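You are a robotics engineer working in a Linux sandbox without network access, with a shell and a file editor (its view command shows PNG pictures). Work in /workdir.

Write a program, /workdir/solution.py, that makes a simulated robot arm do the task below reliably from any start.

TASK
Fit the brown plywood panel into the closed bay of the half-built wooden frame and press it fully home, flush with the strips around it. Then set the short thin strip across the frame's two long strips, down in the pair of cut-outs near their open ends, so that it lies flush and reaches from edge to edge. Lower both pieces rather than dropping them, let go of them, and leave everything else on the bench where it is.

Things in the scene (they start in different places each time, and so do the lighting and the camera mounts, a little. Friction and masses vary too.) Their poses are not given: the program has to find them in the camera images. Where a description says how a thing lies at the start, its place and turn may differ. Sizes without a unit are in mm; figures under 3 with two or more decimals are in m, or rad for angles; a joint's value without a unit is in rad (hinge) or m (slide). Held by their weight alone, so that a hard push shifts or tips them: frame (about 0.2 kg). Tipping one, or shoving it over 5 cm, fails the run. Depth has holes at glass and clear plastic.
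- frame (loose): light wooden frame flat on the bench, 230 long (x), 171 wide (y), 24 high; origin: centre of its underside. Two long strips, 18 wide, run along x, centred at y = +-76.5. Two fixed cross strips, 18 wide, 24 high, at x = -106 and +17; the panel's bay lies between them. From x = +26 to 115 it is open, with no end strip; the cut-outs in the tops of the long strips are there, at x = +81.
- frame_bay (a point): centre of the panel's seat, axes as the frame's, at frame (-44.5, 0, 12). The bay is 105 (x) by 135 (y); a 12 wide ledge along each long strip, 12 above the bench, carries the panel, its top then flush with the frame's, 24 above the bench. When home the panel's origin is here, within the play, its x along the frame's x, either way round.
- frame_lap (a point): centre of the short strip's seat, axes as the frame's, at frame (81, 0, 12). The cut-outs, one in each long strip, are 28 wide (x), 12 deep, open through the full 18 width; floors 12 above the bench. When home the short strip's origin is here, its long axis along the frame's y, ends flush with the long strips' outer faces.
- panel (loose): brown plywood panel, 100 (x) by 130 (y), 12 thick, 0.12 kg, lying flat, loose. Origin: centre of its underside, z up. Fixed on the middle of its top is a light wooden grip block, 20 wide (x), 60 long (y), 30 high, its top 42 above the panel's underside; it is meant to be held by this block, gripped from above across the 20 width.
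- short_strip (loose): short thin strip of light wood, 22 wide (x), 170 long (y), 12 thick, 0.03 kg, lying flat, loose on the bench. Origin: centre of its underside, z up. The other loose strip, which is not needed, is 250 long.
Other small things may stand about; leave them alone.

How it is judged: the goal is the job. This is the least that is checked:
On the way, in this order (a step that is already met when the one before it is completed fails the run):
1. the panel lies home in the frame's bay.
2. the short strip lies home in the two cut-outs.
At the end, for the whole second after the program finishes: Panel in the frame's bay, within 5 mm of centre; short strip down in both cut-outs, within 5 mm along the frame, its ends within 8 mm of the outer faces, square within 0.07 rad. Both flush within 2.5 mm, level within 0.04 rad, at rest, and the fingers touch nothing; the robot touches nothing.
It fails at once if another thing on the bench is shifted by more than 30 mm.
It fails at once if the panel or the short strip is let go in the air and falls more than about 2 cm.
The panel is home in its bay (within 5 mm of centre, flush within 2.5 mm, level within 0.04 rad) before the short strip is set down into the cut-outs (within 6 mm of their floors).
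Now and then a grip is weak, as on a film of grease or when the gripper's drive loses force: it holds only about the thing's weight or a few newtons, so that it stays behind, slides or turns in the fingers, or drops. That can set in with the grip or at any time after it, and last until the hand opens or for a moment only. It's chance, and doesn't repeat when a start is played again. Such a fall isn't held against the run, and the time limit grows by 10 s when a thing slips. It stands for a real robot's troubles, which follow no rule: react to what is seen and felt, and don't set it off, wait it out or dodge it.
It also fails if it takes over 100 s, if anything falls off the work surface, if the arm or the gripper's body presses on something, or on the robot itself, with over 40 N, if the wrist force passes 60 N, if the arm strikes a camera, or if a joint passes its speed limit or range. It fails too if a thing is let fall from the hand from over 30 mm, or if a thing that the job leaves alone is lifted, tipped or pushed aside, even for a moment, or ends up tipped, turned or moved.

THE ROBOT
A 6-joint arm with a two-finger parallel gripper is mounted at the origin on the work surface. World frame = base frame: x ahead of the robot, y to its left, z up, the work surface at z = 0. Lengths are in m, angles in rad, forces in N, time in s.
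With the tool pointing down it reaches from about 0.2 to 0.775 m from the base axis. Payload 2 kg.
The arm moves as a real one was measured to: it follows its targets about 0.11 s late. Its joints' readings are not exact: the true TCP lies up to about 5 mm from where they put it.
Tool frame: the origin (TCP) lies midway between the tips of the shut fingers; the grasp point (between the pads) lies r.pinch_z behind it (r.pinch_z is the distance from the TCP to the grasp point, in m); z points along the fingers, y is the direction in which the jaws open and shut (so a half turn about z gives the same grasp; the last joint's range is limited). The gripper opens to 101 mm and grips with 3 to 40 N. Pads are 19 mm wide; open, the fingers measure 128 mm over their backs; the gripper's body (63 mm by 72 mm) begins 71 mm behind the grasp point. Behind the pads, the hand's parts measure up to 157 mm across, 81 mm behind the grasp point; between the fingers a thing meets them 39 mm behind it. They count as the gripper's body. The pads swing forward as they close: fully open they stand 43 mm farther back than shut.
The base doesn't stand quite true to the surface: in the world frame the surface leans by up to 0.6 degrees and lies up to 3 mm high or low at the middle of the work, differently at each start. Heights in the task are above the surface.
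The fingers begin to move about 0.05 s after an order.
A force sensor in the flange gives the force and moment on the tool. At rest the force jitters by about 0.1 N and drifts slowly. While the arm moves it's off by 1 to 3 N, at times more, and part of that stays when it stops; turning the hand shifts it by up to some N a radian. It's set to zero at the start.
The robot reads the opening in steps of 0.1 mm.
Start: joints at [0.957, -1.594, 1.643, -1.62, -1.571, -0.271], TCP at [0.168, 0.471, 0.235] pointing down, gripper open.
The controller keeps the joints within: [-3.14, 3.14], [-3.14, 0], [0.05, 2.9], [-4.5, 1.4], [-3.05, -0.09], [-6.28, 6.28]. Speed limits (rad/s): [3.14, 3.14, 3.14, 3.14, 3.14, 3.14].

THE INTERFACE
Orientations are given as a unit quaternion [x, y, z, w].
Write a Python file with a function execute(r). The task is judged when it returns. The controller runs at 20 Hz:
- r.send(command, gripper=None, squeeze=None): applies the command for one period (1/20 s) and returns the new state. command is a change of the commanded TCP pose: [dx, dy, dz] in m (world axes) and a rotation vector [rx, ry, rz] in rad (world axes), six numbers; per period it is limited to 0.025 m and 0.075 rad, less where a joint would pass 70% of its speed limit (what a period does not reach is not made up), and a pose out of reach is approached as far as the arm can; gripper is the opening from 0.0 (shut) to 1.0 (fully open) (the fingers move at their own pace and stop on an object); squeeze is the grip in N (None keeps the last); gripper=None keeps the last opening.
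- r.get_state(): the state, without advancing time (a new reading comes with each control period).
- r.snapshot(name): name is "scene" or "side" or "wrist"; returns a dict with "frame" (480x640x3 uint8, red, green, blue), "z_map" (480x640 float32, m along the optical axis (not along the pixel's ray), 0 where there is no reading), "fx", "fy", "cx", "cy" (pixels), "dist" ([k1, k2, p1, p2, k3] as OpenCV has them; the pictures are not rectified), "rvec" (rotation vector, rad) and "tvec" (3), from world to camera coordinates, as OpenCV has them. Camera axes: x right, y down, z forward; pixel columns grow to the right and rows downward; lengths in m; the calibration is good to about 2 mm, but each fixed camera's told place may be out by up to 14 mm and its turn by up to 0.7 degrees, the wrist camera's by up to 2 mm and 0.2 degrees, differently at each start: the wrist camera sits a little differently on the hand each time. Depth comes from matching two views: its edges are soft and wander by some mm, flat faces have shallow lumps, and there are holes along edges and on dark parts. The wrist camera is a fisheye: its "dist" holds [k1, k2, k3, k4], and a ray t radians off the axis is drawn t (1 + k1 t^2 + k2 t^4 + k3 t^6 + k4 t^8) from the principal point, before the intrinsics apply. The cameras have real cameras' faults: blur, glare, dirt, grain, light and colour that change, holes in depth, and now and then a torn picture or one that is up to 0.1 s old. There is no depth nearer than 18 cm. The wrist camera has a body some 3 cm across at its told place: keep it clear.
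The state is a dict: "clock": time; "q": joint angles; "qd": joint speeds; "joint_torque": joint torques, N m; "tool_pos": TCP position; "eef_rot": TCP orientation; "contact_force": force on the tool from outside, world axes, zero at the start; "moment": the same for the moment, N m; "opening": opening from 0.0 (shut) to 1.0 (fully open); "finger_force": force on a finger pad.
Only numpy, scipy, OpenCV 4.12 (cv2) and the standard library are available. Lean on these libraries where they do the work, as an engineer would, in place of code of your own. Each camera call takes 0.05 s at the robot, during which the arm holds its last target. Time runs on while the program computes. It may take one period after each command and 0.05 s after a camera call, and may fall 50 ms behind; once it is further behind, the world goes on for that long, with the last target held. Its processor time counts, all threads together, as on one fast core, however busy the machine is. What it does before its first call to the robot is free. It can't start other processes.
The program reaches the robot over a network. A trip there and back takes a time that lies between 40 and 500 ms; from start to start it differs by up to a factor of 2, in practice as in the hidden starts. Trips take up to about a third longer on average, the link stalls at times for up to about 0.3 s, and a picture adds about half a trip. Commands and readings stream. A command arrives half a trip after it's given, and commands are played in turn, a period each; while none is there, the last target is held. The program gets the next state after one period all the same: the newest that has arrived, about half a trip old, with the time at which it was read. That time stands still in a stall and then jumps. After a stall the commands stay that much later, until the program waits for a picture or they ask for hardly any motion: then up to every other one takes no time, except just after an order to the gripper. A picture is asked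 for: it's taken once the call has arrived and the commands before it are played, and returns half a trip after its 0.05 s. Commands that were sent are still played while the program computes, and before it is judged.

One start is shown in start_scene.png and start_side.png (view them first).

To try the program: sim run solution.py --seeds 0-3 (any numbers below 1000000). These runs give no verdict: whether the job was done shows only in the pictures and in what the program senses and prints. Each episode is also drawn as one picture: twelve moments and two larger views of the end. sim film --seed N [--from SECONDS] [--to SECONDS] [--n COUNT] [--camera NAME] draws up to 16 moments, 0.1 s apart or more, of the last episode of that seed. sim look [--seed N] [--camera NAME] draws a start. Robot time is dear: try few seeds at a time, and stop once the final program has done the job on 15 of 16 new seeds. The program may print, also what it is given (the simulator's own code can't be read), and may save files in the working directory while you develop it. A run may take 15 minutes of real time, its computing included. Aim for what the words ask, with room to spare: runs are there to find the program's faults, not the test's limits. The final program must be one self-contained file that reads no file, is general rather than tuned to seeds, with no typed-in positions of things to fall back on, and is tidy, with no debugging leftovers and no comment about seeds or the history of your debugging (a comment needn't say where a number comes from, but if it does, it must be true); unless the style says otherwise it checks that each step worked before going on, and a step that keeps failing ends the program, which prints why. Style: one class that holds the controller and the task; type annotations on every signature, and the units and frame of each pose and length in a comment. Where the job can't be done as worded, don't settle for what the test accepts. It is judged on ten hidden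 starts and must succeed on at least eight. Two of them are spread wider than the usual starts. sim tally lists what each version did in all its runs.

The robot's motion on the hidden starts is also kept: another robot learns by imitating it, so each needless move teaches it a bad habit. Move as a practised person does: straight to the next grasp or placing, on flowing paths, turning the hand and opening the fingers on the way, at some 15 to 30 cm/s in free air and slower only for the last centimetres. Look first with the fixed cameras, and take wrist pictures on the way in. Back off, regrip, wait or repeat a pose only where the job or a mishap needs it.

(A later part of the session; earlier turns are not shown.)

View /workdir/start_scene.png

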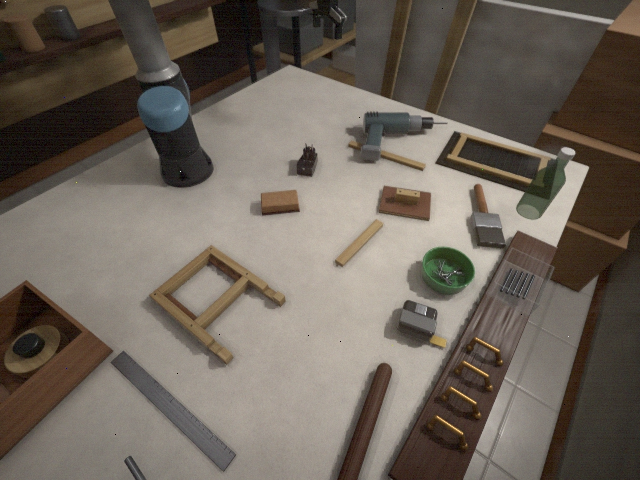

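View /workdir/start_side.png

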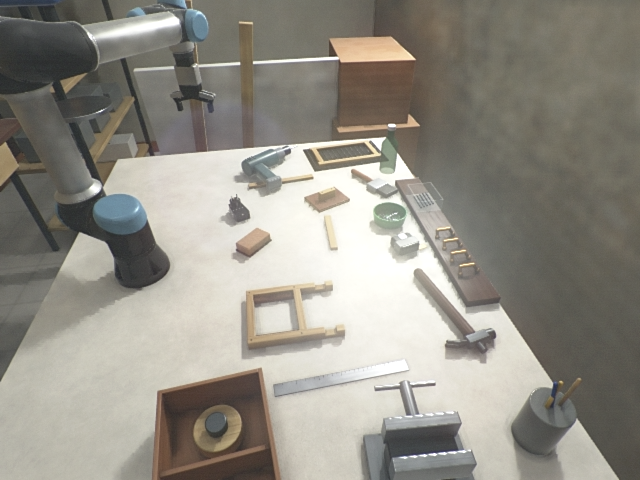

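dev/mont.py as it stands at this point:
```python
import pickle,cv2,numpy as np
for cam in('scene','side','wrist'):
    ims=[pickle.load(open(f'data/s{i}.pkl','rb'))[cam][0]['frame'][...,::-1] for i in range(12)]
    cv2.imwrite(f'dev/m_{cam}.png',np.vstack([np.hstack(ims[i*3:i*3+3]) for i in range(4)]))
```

```bash
cd /workdir; cat > solution.py <<'E'
"""Fit the plywood panel into the frame's bay, then lay the short strip into its cut-outs.

A fixed camera finds the parts roughly, by matching their shapes to a height map. On each way
down, one wrist picture refines that by fitting box models to edges and depth. A held piece and
the frame are fitted in the same picture, so that errors of the arm and of the camera mount
cancel. Seating is guarded by force, and is checked in a picture after letting go.

Conventions: lengths are in m, angles in rad, forces in N, times in s. A pose is a 4x4 matrix that
takes a thing's own coordinates to those of the frame named in its comment. "World" is the robot's
base frame; "bench" has its xy plane on the work surface, as the picture at hand shows it. A box
is [lowest corner, highest corner].
"""
from typing import Any, Iterable

import cv2
import numpy as np
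from scipy import ndimage
from scipy.spatial.transform import Rotation

Array = np.ndarray
View = dict[str, Any]  # one picture with its calibration and point cloud: see FrameAssembler.look


class FrameAssembler:
    """The controller and the task."""

    # Shapes: boxes in each thing's own frame, m.
    BOXES = {
        "frame": 1e-3 * np.array([
            [[-115, 67.5, 0], [67, 85.5, 24]], [[-115, -85.5, 0], [67, -67.5, 24]],  # long strips
            [[67, 67.5, 0], [95, 85.5, 12]], [[67, -85.5, 0], [95, -67.5, 12]],  # cut-outs
            [[95, 67.5, 0], [115, 85.5, 24]], [[95, -85.5, 0], [115, -67.5, 24]],  # open ends
            [[-97, 55.5, 0], [8, 67.5, 12]], [[-97, -67.5, 0], [8, -55.5, 12]],  # ledges
            [[-115, -67.5, 0], [-97, 67.5, 24]], [[8, -67.5, 0], [26, 67.5, 24]]]),  # cross strips
        "panel": 1e-3 * np.array([[[-50, -65, 0], [50, 65, 12]], [[-10, -30, 12], [10, 30, 42]]]),
        "strip": 1e-3 * np.array([[[-11, -85, 0], [11, 85, 12]]]),
    }
    SEAT = {"panel": (-0.0445, 0.0, 0.012), "strip": (0.081, 0.0, 0.012)}  # in the frame's axes, m
    SEAT_DEPTH = 0.012  # from the frame's top down to a seat, and a piece's thickness, m
    HOME_SLACK = {"panel": (0.004, 0.004), "strip": (0.0045, 0.005)}  # seat's x and y, m

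    # Grasps: across the piece's x, on its y axis.
    GRIP_WIDTH = {"panel": 0.020, "strip": 0.022}  # m
    GRIP_HEIGHT = {"panel": 0.019, "strip": 0.0025}  # TCP above the piece's underside, m
    GRIP_SHIFTS = {"panel": (0.0,), "strip": (0.0, 0.012, -0.012, 0.025, -0.025, 0.04, -0.04)}  # m
    FINGER_GAPS = (0.009, 0.007, 0.005)  # between each open pad and the piece, best first, m
    FINGER_THICKNESS = 0.014  # m
    FULL_OPENING = 0.101  # m
    SQUEEZE = 15.0  # N; a jammed piece slides in this grip before the wrist is overloaded
    TOOL_AXES = np.array([[0.0, 1, 0], [1, 0, 0], [0, 0, -1]])  # the tool's, in a piece's frame

    # Motion.
    PERIOD = 0.05  # s
    SPEED = 0.27  # m/s
    TURN_RATE = 1.15  # rad/s
    RAMP = 0.5  # time to reach full speed, s
    LOOK_HEIGHT = 0.085  # TCP above its grasp pose for a wrist picture, m
    HOVER_HEIGHT = 0.045  # held piece above its seat for a wrist picture, m
    CLEARANCE = 0.025  # over things on the way, m
    CONTACT = 6.0  # rise in force that counts as a touch, N
    ATTEMPTS = 5

    # Perception.
    MAP_CELL = 0.005  # m
    MAP_CENTRE = (0.45, 0.0, 0.0)  # of the searched part of the bench, bench frame, m
    MAP_HALF = (0.42, 0.62)  # its half size in x and y, m
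    MIN_MATCH = {"frame": 0.3, "panel": 0.4, "strip": 0.55}  # height map score, at most 1
    MIN_SUPPORT = 0.45  # share of a model's visible edges that a picture has to confirm
    # How far a fit may stray from its guess: x, y, z (m) and turns about them (rad), own frame.
    ON_BENCH = np.array([0.01, 0.01, 0.0003, 0.001, 0.001, 0.1])
    IN_HAND = np.array([0.004, 0.002, 0.003, 0.03, 0.004, 0.01])
    FREE = np.array([0.01, 0.01, 0.005, 0.05, 0.05, 0.1])

    def __init__(self, robot: Any) -> None:
        self.edges = {name: self.sample_edges(boxes) for name, boxes in self.BOXES.items()}
        self.rays: dict[str, Array] = {}  # per camera, each pixel's ray at depth 1, camera frame
        self.poses: dict[str, Array] = {}  # of things that lie still, bench frame
        self.bench = np.eye(4)  # pose of the bench, world frame, from the last wrist picture
        self.overview = "scene"  # the fixed camera in use
        self.layout = np.zeros((1, 1))  # its height map without the piece in work, bench frame, m
        self.map_shift = np.zeros(3)  # from its bench frame to the wrist camera's, m
        self.held = np.eye(4)  # pose of the held piece, tool frame
        self.opening = self.FULL_OPENING  # the fingers' opening around the piece in work, m
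        self.robot = robot
        self.state: dict[str, Any] = robot.get_state()
        self.target = self.tool_pose()  # commanded TCP pose, world frame

    # ---------------------------------------------------------------- the task

    def run(self) -> None:
        """Do the job; raise RuntimeError, with the reason, if a step keeps failing."""
        self.survey()
        self.install("panel")
        self.install("strip")

    def survey(self) -> None:
        """Find the frame and both pieces with a fixed camera."""
        missing: list[str] = []
        for camera in ("scene", "scene", "side", "side"):
            view = self.look(camera)
            found = {name: self.match_anywhere(name, view["points"], np.eye(4)) for name in self.BOXES}
            missing = [name for name, (score, _) in found.items() if score < self.MIN_MATCH[name]]
            if not missing:
                self.overview = camera
                self.poses = {name: pose for name, (_, pose) in found.items()}
                heights = self.height_map(view["points"] - self.MAP_CENTRE, self.MAP_HALF, self.MAP_CELL)
                self.layout = ndimage.median_filter(np.nan_to_num(heights), 3)
                return
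        raise RuntimeError(f"the fixed cameras do not show the {' or the '.join(missing)}")

    def install(self, name: str) -> None:
        """Bring one piece home, finding and taking it again after a mishap."""
        self.draw_on_layout(name, present=False)
        view = None
        for attempt in range(self.ATTEMPTS):
            if not self.pick(name, view, self.FREE if attempt else self.ON_BENCH):
                problem = "could not be gripped"
            elif not self.place(name):
                problem = "slipped from the fingers"
            elif not self.check_home(name, self.let_go(name)):
                problem = "does not lie home"
            else:
                break
            print(f"The {name} {problem}: looking for it again.")
            view = self.search(name)
            if self.is_home(name):
                break
        else:
            raise RuntimeError(f"the {name} is not home after {self.ATTEMPTS} attempts")
        self.draw_on_layout(name, present=True)
        print(f"The {name} is home.")

    def pick(self, name: str, view: View | None, freedom: Array) -> bool:
        """Approach and grip a piece. A wrist view, if given, has just located it from close by."""
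        width = self.GRIP_WIDTH[name]
        if view is None:
            above = self.nearer_turn(self.bench @ self.poses[name], self.grip(name, 0.0))
            above = above @ self.pose((0, 0, -self.LOOK_HEIGHT))
            self.glide(above, self.clear_height(above, 0.06), width + 2 * self.FINGER_GAPS[0])
            for _ in range(2):
                view = self.look("wrist")
                if self.locate(name, view, freedom):
                    break
            else:
                return False
        shift, self.opening = self.free_grip(name, view)
        piece = self.bench @ self.poses[name]
        goal = self.nearer_turn(piece @ self.pose((0, shift, 0)), self.grip(name, 0.0))
        self.held = np.linalg.inv(goal) @ piece
        if not self.reach_down(goal, self.BOXES[name][:, 1, 2].max() + 0.005 - self.GRIP_HEIGHT[name]):
            return False
        self.held[1, 3] = 0.0  # the closing fingers centre the piece
        return self.close_on(name)

    def place(self, name: str) -> bool:
        """Carry the held piece to its seat and press it home; False if it is lost on the way."""
        for _ in range(self.ATTEMPTS):
            above = self.pose((0, 0, self.HOVER_HEIGHT)) @ self.seated_tool(name)
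            hang = self.held[2, 3]  # piece's underside below the TCP, m
            if not self.glide(above, self.clear_height(above, 0.1) + hang, holding=name):
                return False
            view = self.look("wrist")
            if not self.holds(name):
                return False
            if not (self.locate_held(name, view) and self.locate("frame", view, self.ON_BENCH, name)):
                print(f"The picture of the {name} over the frame is unclear: taking another.")
                continue
            seated = self.press_home(name, self.seated_tool(name))
            if not self.holds(name):
                return False
            if seated:
                return True
            print(f"The {name} stopped short of its seat: aligning it again.")
        raise RuntimeError(f"the {name} could not be brought into its seat")

    def let_go(self, name: str) -> View:
        """Open the fingers and return a wrist view of the piece in its seat."""
        self.poses[name] = np.linalg.inv(self.bench) @ self.tool_pose() @ self.held
        self.opening = self.GRIP_WIDTH[name] + 2 * self.FINGER_GAPS[0]
        for _ in range(5):
            self.step(self.target, self.opening)
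        if name == "strip":  # the last piece, and too near the camera for depth: withdraw first
            self.glide(self.pose((0, 0, self.LOOK_HEIGHT)) @ self.target, 0.0)
        return self.look("wrist")

    def check_home(self, name: str, view: View) -> bool:
        """Whether a wrist view shows the piece home in the frame."""
        return (self.locate(name, view, self.FREE) and self.locate("frame", view, self.ON_BENCH, name)
                and self.is_home(name))

    def is_home(self, name: str) -> bool:
        """Whether the last known poses put the piece in its seat, flush and level."""
        error = np.linalg.inv(self.poses["frame"] @ self.pose(self.SEAT[name])) @ self.poses[name]
        return bool(np.all(np.abs(error[:2, 3]) < self.HOME_SLACK[name]) and abs(error[2, 3]) < 0.0025
                    and np.hypot(*error[:2, 2]) < 0.035 and abs(error[1, 0]) < 0.06)

    def search(self, name: str) -> View | None:
        """Find a piece after a mishap, flat or leaning; return the view if it will do to grip by."""
        self.step(self.target, self.opening)
        last = self.poses[name]
        spot = self.pose((*last[:2, 3], self.GRIP_HEIGHT[name]), (0, 0, self.yaw(last)))
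        for camera, height in (("wrist", 0.11), (self.overview, 0.2), ("wrist", 0.2)):
            above = self.nearer_turn(self.bench @ spot, self.pose((0, 0, height), self.TOOL_AXES))
            self.glide(above, self.clear_height(above, 0.06))
            view = self.look(camera)
            points = view["points"] + (0.0 if camera == "wrist" else self.map_shift)
            score, pose = max((self.match_anywhere(name, points, support)
                               for support in self.supports(points, last)), key=lambda hit: hit[0])
            if score < self.MIN_MATCH[name]:
                continue
            self.poses[name] = pose
            below = np.linalg.inv(self.nearer_turn(self.bench @ pose, self.grip(name, 0.0))) @ self.target
            close = np.hypot(*below[:2, 3]) < 0.03 and Rotation.from_matrix(below[:3, :3]).magnitude() < 0.3
            if camera == "wrist" and self.locate(name, view, self.FREE):
                self.locate("frame", view, self.ON_BENCH, name)
                return view if close else None
            return None
        raise RuntimeError(f"the {name} is nowhere to be seen in a pose that can be gripped")

    # ---------------------------------------------------------------- planning

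    def grip(self, name: str, shift: float) -> Array:
        """TCP pose in the piece's frame for a grasp `shift` (m) along the piece's y."""
        return self.pose((0, shift, self.GRIP_HEIGHT[name]), self.TOOL_AXES)

    def seated_tool(self, name: str) -> Array:
        """TCP pose (world frame) that puts the held piece in its seat."""
        seat = self.bench @ self.poses["frame"] @ self.pose(self.SEAT[name])
        return self.nearer_turn(seat, np.linalg.inv(self.held))

    def nearer_turn(self, piece: Array, tool: Array) -> Array:
        """TCP pose (world frame) for `tool` (piece's frame), the piece (world frame) taken either
        way round: whichever turns the hand less and keeps the last joint well in its range."""
        def cost(goal: Array) -> float:
            turn = Rotation.from_matrix(goal[:3, :3] @ self.target[:3, :3].T).as_rotvec()[2]
            swing = np.arctan2(goal[1, 3], goal[0, 3]) - self.state["q"][0]
            return abs(turn) + 10.0 * (abs(self.state["q"][5] - turn + swing) > 5.3)

        return min((piece @ self.pose(turn=(0, 0, half)) @ tool for half in (0.0, np.pi)), key=cost)

    def free_grip(self, name: str, view: View) -> tuple[float, float]:
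        """The shift along the piece and the opening (m) that keep the fingers off other things."""
        width = self.GRIP_WIDTH[name]
        x, y, z = self.transform(np.linalg.inv(self.poses[name]), view["points"]).T
        beside = (z > self.GRIP_HEIGHT[name] + 0.004) & (np.abs(x) > width / 2 + 0.006) & (np.abs(x) < 0.05)
        x, y = np.abs(x[beside]), y[beside]

        def crowding(choice: tuple[float, float]) -> int:
            shift, opening = choice
            in_the_way = (x < opening / 2 + self.FINGER_THICKNESS + 0.003) & (np.abs(y - shift) < 0.014)
            return int(in_the_way.sum()) // 8

        return min(((shift, width + 2 * gap) for shift in self.GRIP_SHIFTS[name]
                    for gap in self.FINGER_GAPS), key=crowding)

    def clear_height(self, goal: Array, radius: float) -> float:
        """World z (m) that clears all within `radius` (m) of the way to `goal` (world frame)."""
        ends = self.map_cells(np.array([self.target[:3, 3], goal[:3, 3]]) - self.map_shift)
        way = np.zeros(self.layout.shape, np.uint8)
        cv2.line(way, ends[0, ::-1].tolist(), ends[1, ::-1].tolist(), 1, int(2 * radius / self.MAP_CELL))
        tallest = np.clip(self.layout[way > 0].max(initial=0.0), 0.03, 0.2)
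        return float(self.transform(self.bench, goal[:3, 3] * (1, 1, 0))[2] + tallest + self.CLEARANCE)

    def draw_on_layout(self, name: str, present: bool) -> None:
        """Enter a piece in the layout at its known pose, or wipe it from there."""
        shift = self.map_shift if present else 0.0  # wiped at the fixed camera's own estimate
        for low, high in self.BOXES[name]:
            half = high[:2] + (0.0 if present else 0.012)
            corners = [(sx * half[0], sy * half[1], 0) for sx, sy in ((1, 1), (1, -1), (-1, -1), (-1, 1))]
            cells = self.map_cells(self.transform(self.poses[name], np.array(corners)) - shift)
            top = self.poses[name][2, 3] + high[2] if present else 0.0
            cv2.fillConvexPoly(self.layout, cells[:, ::-1].astype(np.int32), float(top))

    def map_cells(self, points: Array) -> Array:
        """Layout rows and columns of points (fixed camera's bench frame, m)."""
        return np.rint((points[:, :2] - self.MAP_CENTRE[:2] + self.MAP_HALF) / self.MAP_CELL).astype(int)

    # ---------------------------------------------------------------- motion

    def step(self, goal: Array, opening: float | None = None) -> None:
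        """Command one period towards a TCP pose (world frame), and the fingers' opening (m)."""
        move = goal[:3, 3] - self.target[:3, 3]
        turn = Rotation.from_matrix(goal[:3, :3] @ self.target[:3, :3].T).as_rotvec()
        share = 1.0 / max(1.0, np.linalg.norm(move) / 0.02, np.linalg.norm(turn) / 0.07)
        self.target = self.moved(self.target, share * move, share * turn)
        gripper = None if opening is None else opening / self.FULL_OPENING
        self.state = self.robot.send(share * np.r_[move, turn], gripper=gripper,
                                     squeeze=None if opening is None else self.SQUEEZE)

    def glide(self, goal: Array, clear: float, opening: float | None = None, holding: str = "") -> bool:
        """Flow up, across and down to a TCP pose (world frame), crossing at world z `clear` (m) or
        above. Brake and return False if the piece named in `holding` is lost."""
        start = self.target
        move = goal[:3, 3] - start[:3, 3]
        turn = Rotation.from_matrix(goal[:3, :3] @ start[:3, :3].T).as_rotvec()
        far = np.hypot(*move[:2]) > 0.02
        rise = max((clear if far else goal[2, 3]) - start[2, 3], 0.0)
        sink = max(clear - goal[2, 3], 0.0) if far else 0.0
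        across = move + (0, 0, sink - rise)
        rise_time, sink_time = self.duration(rise / self.SPEED), self.duration(sink / self.SPEED)
        cross_time = self.duration(max(np.linalg.norm(across) / self.SPEED,
                                       np.linalg.norm(turn) / self.TURN_RATE))
        cross_from = 0.45 * rise_time
        sink_from = max(cross_from + cross_time - 0.6 * sink_time, rise_time)
        end = max(cross_from + cross_time, sink_from + sink_time)
        clock, pace, lost = 0.0, 1.0, False
        while clock < end - 1e-3 and pace > 0.0:
            clock += pace * self.PERIOD
            crossed = self.ease(clock - cross_from, cross_time)
            lift = rise * self.ease(clock, rise_time) - sink * self.ease(clock - sink_from, sink_time)
            self.step(self.moved(start, crossed * across + (0, 0, lift), crossed * turn), opening)
            opening = None
            lost = lost or (bool(holding) and not self.holds(holding))
            pace -= 0.2 * lost
        return not lost

    def descent(self, goal: Array, aligned: float, slow_from: float, slow: float) -> Iterable[tuple[float, Array]]:
        """Yield, per period, the height over `goal` (m) and the TCP pose (world frame) on a way down
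        the goal's tool axis: in line from height `aligned` (m), at `slow` (m/s) from `slow_from` (m)."""
        axis = goal[:3, 2]
        offset = self.target[:3, 3] - goal[:3, 3]
        top = height = float(-offset @ axis)
        aside = offset + top * axis
        turn = Rotation.from_matrix(self.target[:3, :3] @ goal[:3, :3].T).as_rotvec()
        run_in = max(top - aligned, 0.005)
        fastest = min(0.2, run_in / self.duration(max(np.linalg.norm(aside) / self.SPEED,
                                                      np.linalg.norm(turn) / self.TURN_RATE, 1e-3)))
        speed = 0.0
        while height > 0.0:
            braking = np.sqrt(slow ** 2 + 1.2 * max(height - slow_from - speed * self.PERIOD, 0.0))
            speed = min(speed + 0.8 * self.PERIOD, braking, max(fastest, slow) if height > aligned else 0.2)
            height = max(height - speed * self.PERIOD, 0.0)
            left = 1.0 - self.ease((top - height) / run_in * self.RAMP, self.RAMP)
            yield height, self.moved(goal, left * aside - height * axis, left * turn)

    def reach_down(self, goal: Array, aligned: float) -> bool:
        """Lower the open fingers to a TCP pose (world frame), in line from `aligned` (m) above it.
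        False if they meet something."""
        rest = self.state["contact_force"][2]
        opening: float | None = self.opening
        for _, pose in self.descent(goal, aligned + 0.005, 0.003, 0.03):
            self.step(pose, opening)
            opening = None
            if self.state["contact_force"][2] - rest > 1.5 * self.CONTACT:
                self.step(self.pose((0, 0, 0.003)) @ self.tool_pose())
                return False
        return True

    def close_on(self, name: str) -> bool:
        """Shut the fingers; whether they stopped on the piece."""
        self.step(self.target, 0.0)
        for _ in range(40):
            before = self.state
            self.step(self.target)
            fresh = self.state["clock"] > before["clock"]
            still = fresh and abs(self.state["opening"] - before["opening"]) < 0.003
            gap = self.state["opening"] * self.FULL_OPENING - self.GRIP_WIDTH[name]
            if abs(gap) < 0.003 and (still or self.state["finger_force"] > self.SQUEEZE / 2):
                return True
            if gap < -0.006:
                break
        return False

    def holds(self, name: str) -> bool:
        """Whether the piece is still between the pads; while it is, note where it would fall."""
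        if self.state["opening"] * self.FULL_OPENING < self.GRIP_WIDTH[name] - 0.004:
            return False
        self.poses[name] = np.linalg.inv(self.bench) @ self.tool_pose() @ self.held
        return True

    def press_home(self, name: str, goal: Array) -> bool:
        """Lower the held piece to its seat (TCP pose, world frame) and press it in. False if it is
        lost or stops short."""
        axis = goal[:3, 2]
        rest = self.state["contact_force"][2]

        def touching() -> bool:
            return self.state["contact_force"][2] - rest > self.CONTACT

        def reported_height() -> float:
            return float((goal[:3, 3] - self.state["tool_pos"]) @ axis)

        for height, pose in self.descent(goal, self.SEAT_DEPTH + 0.005, self.SEAT_DEPTH + 0.002, 0.018):
            # Until the piece is known to be past the rim, stay close to the late readings.
            for _ in range(30):
                if height > self.SEAT_DEPTH - 0.006 or reported_height() < self.SEAT_DEPTH - 0.001 or touching():
                    break
                self.step(self.target)
            if touching() or not self.holds(name):
                break
            self.step(pose)
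        for _ in range(40):
            if touching() or not self.holds(name):
                break
            depth = min((self.target[:3, 3] - goal[:3, 3]) @ axis + 0.00025, 0.0015 - reported_height(), 0.004)
            self.step(self.moved(goal, max(depth, 0.0) * axis, np.zeros(3)))
        if reported_height() < 0.004:
            return True
        self.step(self.tool_pose())
        return False

    def tool_pose(self) -> Array:
        """Last reported TCP pose, world frame."""
        return self.pose(self.state["tool_pos"], Rotation.from_quat(self.state["eef_rot"]).as_matrix())

    def duration(self, at_full_speed: float) -> float:
        """Time (s) for a move from rest to rest that would take `at_full_speed` (s) without ramps."""
        ramp = min(self.RAMP, np.sqrt(at_full_speed * self.RAMP))
        return float(at_full_speed + ramp if at_full_speed > self.RAMP else 2 * ramp)

    def ease(self, clock: float, total: float) -> float:
        """Share of a move of `total` (s) that is done at `clock` (s), with sine-shaped ramps."""
        if not 0.0 < clock < total:
            return float(clock > 0.0)
        if clock > total / 2:
            return 1.0 - self.ease(total - clock, total)
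        ramp = min(self.RAMP, total / 2)
        ramped = min(clock, ramp)
        return float(clock - ramped / 2 - ramp / (2 * np.pi) * np.sin(np.pi * ramped / ramp)) / (total - ramp)

    # ---------------------------------------------------------------- pictures and height maps

    def look(self, camera: str) -> View:
        """Take a picture. Added to it: "camera" and "tool" (poses, world frame), "matrix" (the
        intrinsics) and "points" (the depth readings, bench frame, m)."""
        wrist = camera == "wrist"
        for _ in range(2 * wrist):  # the arm lags its target
            self.step(self.target)
        view = dict(self.robot.snapshot(camera))
        self.state = self.robot.get_state()
        view["tool"] = self.tool_pose()
        if wrist and np.abs(view["tool"] - self.target)[:3, 3].max() > 0.004:
            self.target = view["tool"]  # the controller has cut a move short
        view["matrix"] = np.array([[view["fx"], 0, view["cx"]], [0, view["fy"], view["cy"]], [0, 0, 1]])
        view["camera"] = np.linalg.inv(self.pose(view["tvec"], view["rvec"]))
        if camera not in self.rays:
            self.rays[camera] = self.pixel_rays(view, wrist)
        depth = view["z_map"] * (np.abs(self.rays[camera]).max(axis=2) < 1.5)
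        points = self.transform(view["camera"], self.rays[camera][depth > 0] * depth[depth > 0, None])
        centre = view["tool"][:2, 3] if wrist else self.MAP_CENTRE[:2]
        half = 0.3 if wrist else self.MAP_HALF
        sparse = points[::11]
        sparse = sparse[np.all(np.abs(sparse[:, :2] - centre) < half, axis=1) & (np.abs(sparse[:, 2]) < 0.06)]
        if len(sparse) < 500:
            raise RuntimeError(f"the {camera} camera gives no depth of the bench")
        bench = self.fit_plane(sparse)
        view["points"] = self.transform(np.linalg.inv(bench), points)
        if wrist:
            self.bench = bench
            view["colour"] = cv2.GaussianBlur(cv2.medianBlur(view["frame"], 3).astype(np.float32), (0, 0), 0.7)
        return view

    @staticmethod
    def pixel_rays(view: View, fisheye: bool) -> Array:
        """Each pixel's ray at depth 1, camera frame."""
        size = view["z_map"].shape
        u, v = np.meshgrid(np.arange(1.5, size[1], 4), np.arange(1.5, size[0], 4))
        undistort = cv2.fisheye.undistortPoints if fisheye else cv2.undistortPoints
        rays = undistort(np.dstack([u, v]).reshape(-1, 1, 2), view["matrix"], np.asarray(view["dist"]))
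        rays = cv2.resize(rays.reshape(*u.shape, 2).astype(np.float32), size[::-1])
        return np.dstack([rays, np.ones(size, np.float32)])

    def fit_plane(self, points: Array) -> Array:
        """Pose of the plane that most points (m) lie on, in their frame, with its origin on z."""
        centre = np.median(points, axis=0)
        design = np.c_[points[:, :2] - centre[:2], np.ones(len(points))]
        plane = np.array([0.0, 0.0, centre[2]])
        for band in (0.015, 0.008, 0.004, 0.003, 0.002):
            near = np.abs(points[:, 2] - design @ plane) < band
            plane = np.linalg.solve(design[near].T @ design[near] + 1e-4 * np.eye(3),
                                    design[near].T @ points[near, 2])
        tilt = Rotation.align_vectors([[-plane[0], -plane[1], 1.0]], [[0, 0, 1.0]])[0]
        return self.pose((0, 0, plane[2] - plane[:2] @ centre[:2]), tilt.as_rotvec())

    @staticmethod
    def height_map(points: Array, half: tuple[float, float], cell: float) -> Array:
        """Highest z (m) per cell, rows along x, within `half` (m) of the origin; NaN if unseen."""
        x, y, z = points.T
        inside = (np.abs(x) < half[0]) & (np.abs(y) < half[1]) & (z > -0.08) & (z < 0.25)
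        cells = np.rint((points[inside, :2] + half) / cell).astype(int)
        heights = np.full(np.rint(2 * np.array(half) / cell).astype(int) + 1, -1.0, np.float32)
        np.maximum.at(heights, (cells[:, 0], cells[:, 1]), z[inside].astype(np.float32))
        return np.where(heights > -1.0, heights, np.float32(np.nan))

    def template(self, name: str, cell: float) -> tuple[Array, Array]:
        """A thing's top levels (m), and where it expects each of them and, last, free surroundings."""
        boxes = self.BOXES[name]
        count = int((np.hypot(*boxes[:, 1, :2].max(axis=0)) + 0.02) / cell)
        xy = np.mgrid[-count:count + 1, -count:count + 1].transpose(1, 2, 0)[:, :, None] * cell
        outside = np.maximum(boxes[:, 0, :2] - xy, xy - boxes[:, 1, :2]).max(axis=3)
        top = np.where(outside <= 0, boxes[:, 1, 2], 0.0).max(axis=2)
        around = (outside.min(axis=2) > 0.004) & (outside.min(axis=2) < 0.016)
        levels = np.unique(boxes[:, 1, 2])
        masks = [(top == level) / (top == level).sum() for level in levels] + [around / around.sum()]
        if name == "strip":  # only its free ends tell it from the long strip
            ends = around & (np.abs(xy[:, :, 0, 0]) < 0.009)
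            masks[-1] = masks[-1] + 1.5 * ends / ends.sum()
        weights = np.dstack(masks).astype(np.float32)
        return levels, weights / weights.sum()

    def match(self, name: str, points: Array, around: Array, half: tuple[float, float], cell: float,
              yaws: Array) -> tuple[float, Array]:
        """Best score and pose (bench frame) of a thing among points (bench frame, m). It is sought on
        the xy plane of `around` (bench frame), within `half` (m) of its origin, turned by `yaws`."""
        heights = self.height_map(self.transform(np.linalg.inv(around), points), half, cell)
        levels, weights = self.template(name, cell)
        misses = [heights - np.float32(level) for level in levels] + [np.maximum(heights, 0)]
        evidence = np.nan_to_num(2 * np.exp(-0.5 * (np.dstack(misses) / 0.006) ** 2) - 1)
        middle = len(weights) // 2
        best = (-1.0, around)
        for yaw in yaws:
            turn = cv2.getRotationMatrix2D((middle, middle), np.degrees(yaw), 1.0)
            scores = cv2.matchTemplate(evidence, cv2.warpAffine(weights, turn, weights.shape[:2]), cv2.TM_CCORR)
            _, score, _, (column, row) = cv2.minMaxLoc(scores)
            if score > best[0]:
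                x, y = (np.array([row, column]) + middle) * cell - half
                best = (score, around @ self.pose((x, y, 0), (0, 0, yaw)))
        return best

    def match_anywhere(self, name: str, points: Array, support: Array) -> tuple[float, Array]:
        """Like `match`, over the whole bench and all turns, on the plane `support` (bench frame)."""
        yaws = np.radians({"frame": np.arange(0, 360, 8), "panel": np.arange(0, 180, 10),
                           "strip": np.arange(0, 180, 5)}[name])
        return self.match(name, points, support @ self.pose(self.MAP_CENTRE), self.MAP_HALF, self.MAP_CELL, yaws)

    def supports(self, points: Array, last: Array) -> list[Array]:
        """Planes (poses, bench frame) that a fallen piece may lie on: the bench, and the one under
        whatever points (bench frame, m) are new to the layout near the `last` pose (bench frame)."""
        points = points[(np.hypot(*(points[:, :2] - last[:2, 3]).T) < 0.25) & (points[:, 2] < 0.09)]
        cells = tuple(np.clip(self.map_cells(points - self.map_shift), 0, np.array(self.layout.shape) - 1).T)
        new = points[:, 2] > ndimage.maximum_filter(self.layout, 3)[cells] + 0.006
        changed = np.zeros(self.layout.shape, bool)
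        changed[cells[0][new], cells[1][new]] = True
        labels, count = ndimage.label(ndimage.binary_opening(changed, np.ones((3, 3))))
        if count == 0:
            return [np.eye(4)]
        largest = 1 + np.bincount(labels.ravel())[1:].argmax()
        top = self.fit_plane(points[new & (labels[cells] == largest)])
        return [np.eye(4), top @ self.pose((0, 0, -self.SEAT_DEPTH))]

    # ---------------------------------------------------------------- fitting models to wrist views

    def locate(self, name: str, view: View, freedom: Array, behind: str = "") -> bool:
        """Update the pose of a thing that lies still; the piece named in `behind` may hide it."""
        guess, points, screens = self.poses[name], view["points"], []
        if behind:
            screens = [(self.bench @ self.poses[behind], self.BOXES[behind])]
            own = self.transform(np.linalg.inv(self.poses[behind]), points)
            points = points[np.any(np.abs(own[:, :2]) > self.BOXES[behind][0, 1, :2] + 0.002, axis=1)
                            | (own[:, 2] < 0.0)]
        half = float(np.hypot(*self.BOXES[name][:, 1, :2].max(axis=0))) + 0.055
        score, rough = self.match(name, points, guess, (half, half), 0.0025, np.radians(np.arange(-9, 10, 3)))
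        pose, support = self.fit(name, view, self.bench @ rough, freedom, screens)
        if support < self.MIN_SUPPORT or score < 0.5 * self.MIN_MATCH[name]:
            return False
        self.poses[name] = np.linalg.inv(self.bench) @ pose
        return True

    def locate_held(self, name: str, view: View) -> bool:
        """Update the pose of the held piece in the hand."""
        pose, support = self.fit(name, view, view["tool"] @ self.held, self.IN_HAND[[1, 0, 2, 3, 4, 5]], [])
        if support < self.MIN_SUPPORT:
            return False
        self.held = np.linalg.inv(view["tool"]) @ pose
        self.poses[name] = np.linalg.inv(self.bench) @ pose
        return True

    def fit(self, name: str, view: View, guess: Array, freedom: Array,
            screens: list[tuple[Array, Array]]) -> tuple[Array, float]:
        """Fit a thing's edges to the picture and its top faces to the depth, from `guess` (world
        frame). `screens` are (pose in the world frame, boxes) of things that may hide it. Return its
        pose (world frame) and the share of its visible edges that the picture confirms."""
        boxes = self.BOXES[name]
        spots, along = self.edges[name]
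        screens = [*screens, (guess, boxes), (view["tool"], self.hand_boxes())]
        seen = ~np.any([self.hidden(self.transform(guess, spots), view["camera"][:3, 3], *screen)
                        for screen in screens], axis=0)
        spots, along = spots[seen], along[seen]
        if len(spots) < 20:
            return guess, 0.0
        cloud = self.transform(np.linalg.inv(guess) @ self.bench, view["points"][::3])
        cloud = cloud[np.all(np.abs(cloud[:, :2]) < boxes[:, 1, :2].max(axis=0) + 0.01, axis=1)]
        change, support = np.zeros(6), 0.0  # translation (m) and rotation vector (rad), own frame
        for reach in (5.0, 3.0, 2.0, 1.5, 1.2):  # how far off an edge is expected to be, pixels
            shift = self.pose(change[:3], change[3:])
            pixels, per_metre = self.project(view, guess @ shift, spots)
            tangent = np.einsum("nij,nj->ni", per_metre, along)
            tangent /= np.linalg.norm(tangent, axis=1, keepdims=True) + 1e-9
            normal = tangent[:, ::-1] * (1, -1)
            offset, clarity = self.find_edges(view["colour"], pixels, tangent, normal, reach)
            gain = np.einsum("ni,nij->nj", normal, per_metre)
            edge_weight = clarity / (1 + (2 * offset / reach) ** 2) ** 2
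            support = float(np.mean((np.abs(offset) < 1.2) & (clarity > 0.3)))

            faces, rise = self.top_face_misses(boxes, self.transform(np.linalg.inv(shift), cloud))
            depth_weight = min(1.0, 60 / max(len(rise), 1)) / 0.001 ** 2 / (1 + (rise / (0.002 * reach)) ** 2) ** 2
            up = np.tile((0.0, 0.0, 1.0), (len(faces), 1))

            rows = np.r_[np.c_[gain, np.cross(spots, gain)], np.c_[up, np.cross(faces, up)], np.eye(6)]
            root = np.sqrt(np.r_[edge_weight, depth_weight, freedom ** -2])
            change += np.linalg.lstsq(rows * root[:, None], np.r_[offset, rise, -change] * root, rcond=None)[0]
        return guess @ self.pose(change[:3], change[3:]), support

    @staticmethod
    def top_face_misses(boxes: Array, points: Array) -> tuple[Array, Array]:
        """The points (own frame, m) well inside one of a thing's top faces, and their height over it."""
        outside = np.maximum(boxes[:, 0, :2] - points[:, None, :2], points[:, None, :2] - boxes[:, 1, :2]).max(axis=2)
        inner = np.where(outside < -0.005, boxes[:, 1, 2], -1.0).max(axis=1)
        tallest_near = np.where(outside < 0.005, boxes[:, 1, 2], 0.0).max(axis=1)
        keep = (inner == tallest_near) & (np.abs(points[:, 2] - inner) < 0.025)
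        return points[keep], points[keep, 2] - inner[keep]

    @staticmethod
    def find_edges(colour: Array, pixels: Array, tangent: Array, normal: Array, reach: float) -> tuple[Array, Array]:
        """For each expected edge point, the distance (pixels) along its normal to the likeliest edge
        in the picture, and that edge's clarity from 0 to 1."""
        across = np.arange(-np.ceil(2 * reach) - 1, np.ceil(2 * reach) + 1.25, 0.5)
        grid = (pixels[:, None, None] + across[None, :, None, None] * normal[:, None, None]
                + np.array([-1.5, 0, 1.5])[None, None, :, None] * tangent[:, None, None])
        grid = grid.reshape(len(pixels), -1, 2).astype(np.float32)
        profile = cv2.remap(colour, grid, None, cv2.INTER_LINEAR, borderMode=cv2.BORDER_REPLICATE)
        profile = profile.reshape(len(pixels), -1, 3, 3).mean(axis=2) + 4.0
        # Changes of hue count for more than changes of brightness, which shadows make too.
        level = profile.mean(axis=2, keepdims=True)
        features = np.dstack([level / level.mean(axis=1, keepdims=True), 2.5 * profile / level])
        strength = np.linalg.norm(features[:, 2:] - features[:, :-2], axis=2)
        left, middle, right = strength[:, :-2], strength[:, 1:-1], strength[:, 2:]
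        across = across[2:-2]
        peaks = np.where((middle >= left) & (middle > right), middle, 0.0)
        best = np.arange(len(pixels)), (peaks * np.exp(-0.5 * (across / reach) ** 2)).argmax(axis=1)
        fraction = (right - left)[best] / (2 * (2 * middle - left - right)[best] + 1e-9)
        return across[best[1]] + 0.5 * np.clip(fraction, -0.5, 0.5), np.minimum(peaks[best] / 0.15, 1.0)

    def project(self, view: View, pose: Array, spots: Array) -> tuple[Array, Array]:
        """Wrist pixels of a thing's points (own frame, m) at `pose` (world frame), and how far each
        moves (pixels) per m along the thing's axes."""
        to_camera = np.linalg.inv(view["camera"]) @ pose
        pixels, jacobian = cv2.fisheye.projectPoints(self.transform(to_camera, spots)[:, None], np.zeros(3),
                                                     np.zeros(3), view["matrix"], np.asarray(view["dist"]))
        return pixels[:, 0], jacobian[:, 11:14].reshape(-1, 2, 3) @ to_camera[:3, :3]

    def hand_boxes(self) -> Array:
        """The gripper's body, links and fingers as boxes in the tool frame, m."""
        gap = self.state["opening"] * self.FULL_OPENING / 2
        side = np.array([[[-0.012, gap - 0.001, -0.045], [0.012, gap + 0.017, 0.0]],
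                         [[-0.017, 0.008, -0.09], [0.017, gap + 0.03, -0.042]]])
        body = [[[-0.02, -0.04, -0.1], [0.02, 0.04, -0.072]], [[-0.033, -0.04, -0.2], [0.033, 0.04, -0.1]]]
        return np.concatenate([body, side, np.sort(side * (1, -1, 1), axis=1)])

    def hidden(self, points: Array, eye: Array, pose: Array, boxes: Array) -> Array:
        """Which points the boxes at `pose` hide from `eye` (all in the world frame, m)."""
        inverse = np.linalg.inv(pose)
        points = self.transform(inverse, points)[:, None, None]
        sight = self.transform(inverse, eye) - points
        crossings = (boxes + np.array([[2e-4], [-2e-4]]) - points) / np.where(sight == 0, 1e-12, sight)
        enter, leave = crossings.min(axis=2).max(axis=2), crossings.max(axis=2).min(axis=2)
        return np.any((enter < leave) & (leave > 0) & (enter < 1), axis=1)

    @staticmethod
    def sample_edges(boxes: Array) -> tuple[Array, Array]:
        """Points (own frame, m) and directions along the level outer edges of joined boxes."""
        spots, directions = [], []
        for box in boxes:
            for axis in (0, 1):
                steps = np.arange(box[0, axis] + 0.003, box[1, axis] - 0.002, 0.004)
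                for side in box[:, 1 - axis]:
                    for z in box[:, 2]:
                        spots += [(s, side, z) if axis == 0 else (side, s, z) for s in steps]
                        directions += [np.eye(3)[axis]] * len(steps)
        spots, directions = np.array(spots), np.array(directions)
        sideways = np.cross(directions, (0, 0, 1))
        solid = np.zeros(len(spots), int)
        for side, up in ((1, 1), (1, -1), (-1, 1), (-1, -1)):
            probe = (spots + 1e-4 * (side * sideways + (0, 0, up) + 0.1 * directions))[:, None]
            solid += np.all((probe > boxes[:, 0]) & (probe < boxes[:, 1]), axis=2).any(axis=1)
        return spots[solid == 1], directions[solid == 1]

    # ---------------------------------------------------------------- poses

    @staticmethod
    def pose(position: Any = (0, 0, 0), turn: Any = (0, 0, 0)) -> Array:
        """Pose from a position (m) and a rotation vector (rad) or matrix."""
        pose = np.eye(4)
        pose[:3, :3] = turn if np.ndim(turn) == 2 else cv2.Rodrigues(np.array(turn, float))[0]
        pose[:3, 3] = position
        return pose

    def moved(self, pose: Array, move: Array, turn: Array) -> Array:
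        """A pose shifted (m) and turned about its own origin (rad), both in its parent's axes."""
        return self.pose(pose[:3, 3] + move, self.pose(turn=turn)[:3, :3] @ pose[:3, :3])

    @staticmethod
    def transform(pose: Array, points: Array) -> Array:
        """Points (m) from a pose's own frame to its parent's."""
        pose = pose.astype(np.result_type(points, np.float32))
        return points @ pose[:3, :3].T + pose[:3, 3]

    @staticmethod
    def yaw(pose: Array) -> float:
        """Heading (rad) of a pose's x axis about its parent's z."""
        return float(np.arctan2(pose[1, 0], pose[0, 0]))


def execute(r: Any) -> None:
    """Entry point: `r` is the robot."""
    try:
        FrameAssembler(r).run()
    except RuntimeError as reason:
        print(f"Stopped: {reason}.")
E
cat > dev/off.py <<'E'
import pickle,cv2,numpy as np,sys,time
sys.path.insert(0,'/workdir')
from solution import FrameAssembler as F
np.set_printoptions(precision=4,suppress=True,linewidth=200)
cv2.setNumThreads(1)
class Fake:
    def __init__(s,st): s.st=st
    def get_state(s): return s.st
    def send(s,*a,**k): return s.st
    def snapshot(s,n): return s.p
def mk(st):
    return F(Fake(st))
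def look(a,n,p,st):
    a.robot.st=st;a.robot.p=p;return a.look(n)
def desc(P): 
    from scipy.spatial.transform import Rotation as Ro
    return '%s %s'%((P[:3,3]*1e3).round(1),Ro.from_matrix(P[:3,:3]).as_euler('xyz',degrees=True).round(2))
def overlay(a,view,items,z=3,crop=(150,90,490,350)):
    im=cv2.resize(view['frame'][...,::-1],None,fx=z,fy=z,interpolation=cv2.INTER_CUBIC)
    g=170/np.percentile(im,80); im=np.clip(im*g,0,255).astype(np.uint8)
    scr=[(P,a.BOXES[n]) for n,P in items]+[(view['tool'],a.hand_boxes())]
    for n,P in items:
        s=a.edges[n][0];s=s[~np.any([a.hidden(a.transform(P,s),view['camera'][:3,3],*c) for c in scr],0)]
        if len(s)==0: continue
        for u in a.project(view,P,s)[0]: cv2.circle(im,tuple(np.rint(((u+.5)*z-.5)*16).astype(int).tolist()),16,(0,255,0) if n=='frame' else (255,255,0),-1,16,4)
    return im[crop[1]*z:crop[3]*z,crop[0]*z:crop[2]*z]
E
cat > dev/t1.py <<'E'
from off import *
for i in range(12):
    d=pickle.load(open(f'data/s{i}.pkl','rb'));a=mk(d['state']);t=time.time()
    for cam in('scene','side'):
        v=look(a,cam,d[cam][0],d['state']);o=''
        for n in a.BOXES:
            s,P=a.match_anywhere(n,v['points'],np.eye(4))
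            pts=v['points'];q=a.transform(np.linalg.inv(P),pts);pts=pts[np.any(abs(q[:,:2])>a.BOXES[n][:,1,:2].max(0)+.005,1)]
            o+=' | %s %.0f %.2f (%.2f)'%(P[:2,3].round(3),np.degrees(a.yaw(P)),s,a.match_anywhere(n,pts,np.eye(4))[0])
        print(i,cam[:4],o,round(time.time()-t,2))
d=pickle.load(open('data/s0.pkl','rb'));a=mk(d['state']);a.robot.p=d['scene'][0];t=time.time();a.survey();print(time.time()-t)
log,sn,_=pickle.load(open('logs/r20282478459.pkl','rb'));ims=[]
for k,names in((1,['strip','panel']),(2,['strip']),(3,['frame']),(4,['panel']),(5,['panel'])):
    t=time.time();v=look(a,*sn[k][:3]);print('look',time.time()-t,desc(a.bench))
    for n in names:
        for fr in(a.FREE,a.ON_BENCH):
            P0=a.poses[n];t=time.time();ok=a.locate(n,v,fr);print(k,n,ok,desc(a.poses[n]),time.time()-t)
            if fr is a.FREE:a.poses[n]=P0
    if k in(1,3,4):ims.append(overlay(a,v,[(n,a.bench@a.poses[n]) for n in names]))
a.held=np.linalg.inv(v['tool'])@a.bench@a.poses['panel'];print(desc(a.held))
v=look(a,*sn[7][:3]);print(a.locate_held('panel',v),desc(a.held),a.locate('frame',v,a.ON_BENCH,'panel'),desc(a.poses['frame']))
ims.append(overlay(a,v,[(n,a.bench@a.poses[n]) for n in ('panel','frame')]))
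cv2.imwrite('dev/o.png',np.vstack([np.hstack(ims[:2]),np.hstack(ims[2:])]))
E
OMP_NUM_THREADS=1 python3 dev/t1.py
```

View /workdir/dev/o.png

```text
0 scen  | [ 0.57 -0.08] -16 0.54 (0.13) | [0.55  0.175] 110 0.64 (0.32) | [0.415 0.065] 0 0.79 (0.72) 0.8
0 side  | [ 0.57 -0.08] -16 0.47 (0.12) | [0.55  0.175] 120 0.33 (0.23) | [ 0.225 -0.155] 85 0.66 (0.62) 1.57
1 scen  | [ 0.535 -0.19 ] 16 0.56 (0.11) | [0.715 0.085] 20 0.67 (0.27) | [0.505 0.2  ] 125 0.85 (0.73) 0.82
1 side  | [ 0.535 -0.195] 16 0.51 (0.12) | [0.715 0.08 ] 20 0.42 (0.19) | [0.725 0.03 ] 110 0.67 (0.65) 1.63
2 scen  | [ 0.44  -0.145] -16 0.52 (0.12) | [0.6   0.115] 40 0.71 (0.30) | [0.575 0.095] 40 0.70 (0.70) 0.81
2 side  | [ 0.46  -0.145] -16 0.45 (0.12) | [0.61 0.12] 40 0.42 (0.19) | [0.58  0.105] 50 0.64 (0.61) 1.58
3 scen  | [ 0.445 -0.225] 0 0.55 (0.10) | [0.6   0.065] 100 0.72 (0.25) | [0.37 0.21] 145 0.79 (0.73) 0.8
3 side  | [ 0.455 -0.225] 0 0.50 (0.10) | [0.615 0.07 ] 100 0.46 (0.20) | [0.625 0.03 ] 95 0.66 (0.63) 1.58
4 scen  | [ 0.535 -0.165] -16 0.53 (0.14) | [0.645 0.255] 90 0.65 (0.31) | [0.44 0.11] 165 0.89 (0.69) 0.81
4 side  | [ 0.54 -0.17] -16 0.41 (0.12) | [0.65 0.25] 100 0.28 (0.16) | [ 0.205 -0.16 ] 85 0.63 (0.63) 1.59
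5 scen  | [ 0.59 -0.24] -8 0.59 (0.12) | [0.43  0.245] 20 0.62 (0.28) | [0.665 0.18 ] 70 0.82 (0.70) 0.77
5 side  | [ 0.585 -0.24 ] -8 0.50 (0.11) | [0.43 0.25] 20 0.34 (0.17) | [ 0.22  -0.155] 90 0.62 (0.61) 1.51
6 scen  | [ 0.53 -0.19] 0 0.53 (0.13) | [0.61  0.075] 70 0.72 (0.30) | [0.65  0.255] 70 0.78 (0.73) 0.76
6 side  | [ 0.535 -0.185] 0 0.41 (0.10) | [0.615 0.08 ] 80 0.35 (0.23) | [0.605 0.045] 75 0.64 (0.62) 1.55
7 scen  | [ 0.565 -0.095] -8 0.53 (0.11) | [0.595 0.095] 120 0.65 (0.30) | [0.435 0.075] 150 0.84 (0.70) 0.82
7 side  | [ 0.56  -0.095] -8 0.44 (0.11) | [0.59 0.1 ] 120 0.44 (0.18) | [0.435 0.075] 145 0.64 (0.63) 1.6
8 scen  | [ 0.56 -0.21] 0 0.62 (0.12) | [0.48 0.26] 80 0.57 (0.24) | [0.66  0.225] 65 0.76 (0.72) 0.77
8 side  | [ 0.55  -0.225] 0 0.53 (0.11) | [0.47  0.245] 80 0.43 (0.19) | [ 0.185 -0.16 ] 75 0.61 (0.59) 1.53
9 scen  | [ 0.47  -0.105] 8 0.56 (0.14) | [0.515 0.245] 100 0.63 (0.23) | [0.665 0.08 ] 165 0.77 (0.71) 0.79
9 side  | [ 0.47  -0.105] 8 0.45 (0.11) | [0.515 0.245] 100 0.33 (0.20) | [0.66  0.075] 150 0.64 (0.64) 1.56
10 scen  | [ 0.515 -0.185] -8 0.51 (0.12) | [0.585 0.285] 40 0.65 (0.24) | [0.49  0.075] 105 0.85 (0.72) 0.79
10 side  | [ 0.505 -0.18 ] -8 0.46 (0.11) | [0.57  0.295] 40 0.35 (0.17) | [0.485 0.075] 105 0.73 (0.63) 1.56
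11 scen  | [ 0.46  -0.215] -16 0.58 (0.12) | [0.335 0.245] 40 0.57 (0.28) | [0.56 0.06] 115 0.88 (0.70) 0.78
11 side  | [ 0.475 -0.21 ] -16 0.48 (0.09) | [0.35 0.25] 40 0.36 (0.17) | [0.575 0.07 ] 110 0.66 (0.63) 1.52
0.4071848392486572
look 0.04543566703796387 [0.  0.  5.1] [0.34 0.65 0.  ]
1 strip True [413.3  67.5  -0.1] [0.01 1.3  5.98] 0.02282404899597168
1 strip True [413.5  67.5  -0.1] [0.   0.   5.99] 0.02297830581665039
1 panel True [549.  175.8  -0.1] [  0.03  -0.1  115.34] 0.032076120376586914
1 panel True [549.  175.8  -0.1] [  0.    -0.   115.38] 0.030915021896362305
look 0.026072025299072266 [0.  0.  5.1] [0.33 0.65 0.  ]
2 strip True [413.2  67.6  -0.2] [0.04 1.35 5.94] 0.023337364196777344
2 strip True [413.5  67.6  -0.2] [0.   0.01 5.97] 0.021347522735595703
look 0.02560901641845703 [0. 0. 6.] [0.52 0.62 0.  ]
3 frame True [573.8 -78.8   0.2] [ -0.09   0.06 -14.83] 0.07906413078308105
3 frame True [573.8 -78.8   0.1] [ -0.01   0.01 -14.83] 0.07153058052062988
look 0.022971391677856445 [0.  0.  4.8] [0.48 0.58 0.  ]
4 panel True [547.6 175.5  -0. ] [  0.1    0.22 115.01] 0.030451059341430664
4 panel True [547.6 175.7  -0. ] [  0.   0. 115.] 0.030028343200683594
look 0.02022409439086914 [0.  0.  5.3] [0.47 0.58 0.  ]
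5 panel True [547.9 175.5   0.1] [  0.18   0.1  114.41] 0.0282135009765625
5 panel True [547.9 175.5  -0. ] [  0.01   0.01 114.33] 0.02785778045654297
[-2.5 -4.8 20.9] [-179.65    0.66  -92.33]
True [-1.3 -1.8 21. ] [-179.49    0.57  -92.19] True [574.2 -79.    0.1] [ -0.01   0.   -14.7 ]
```

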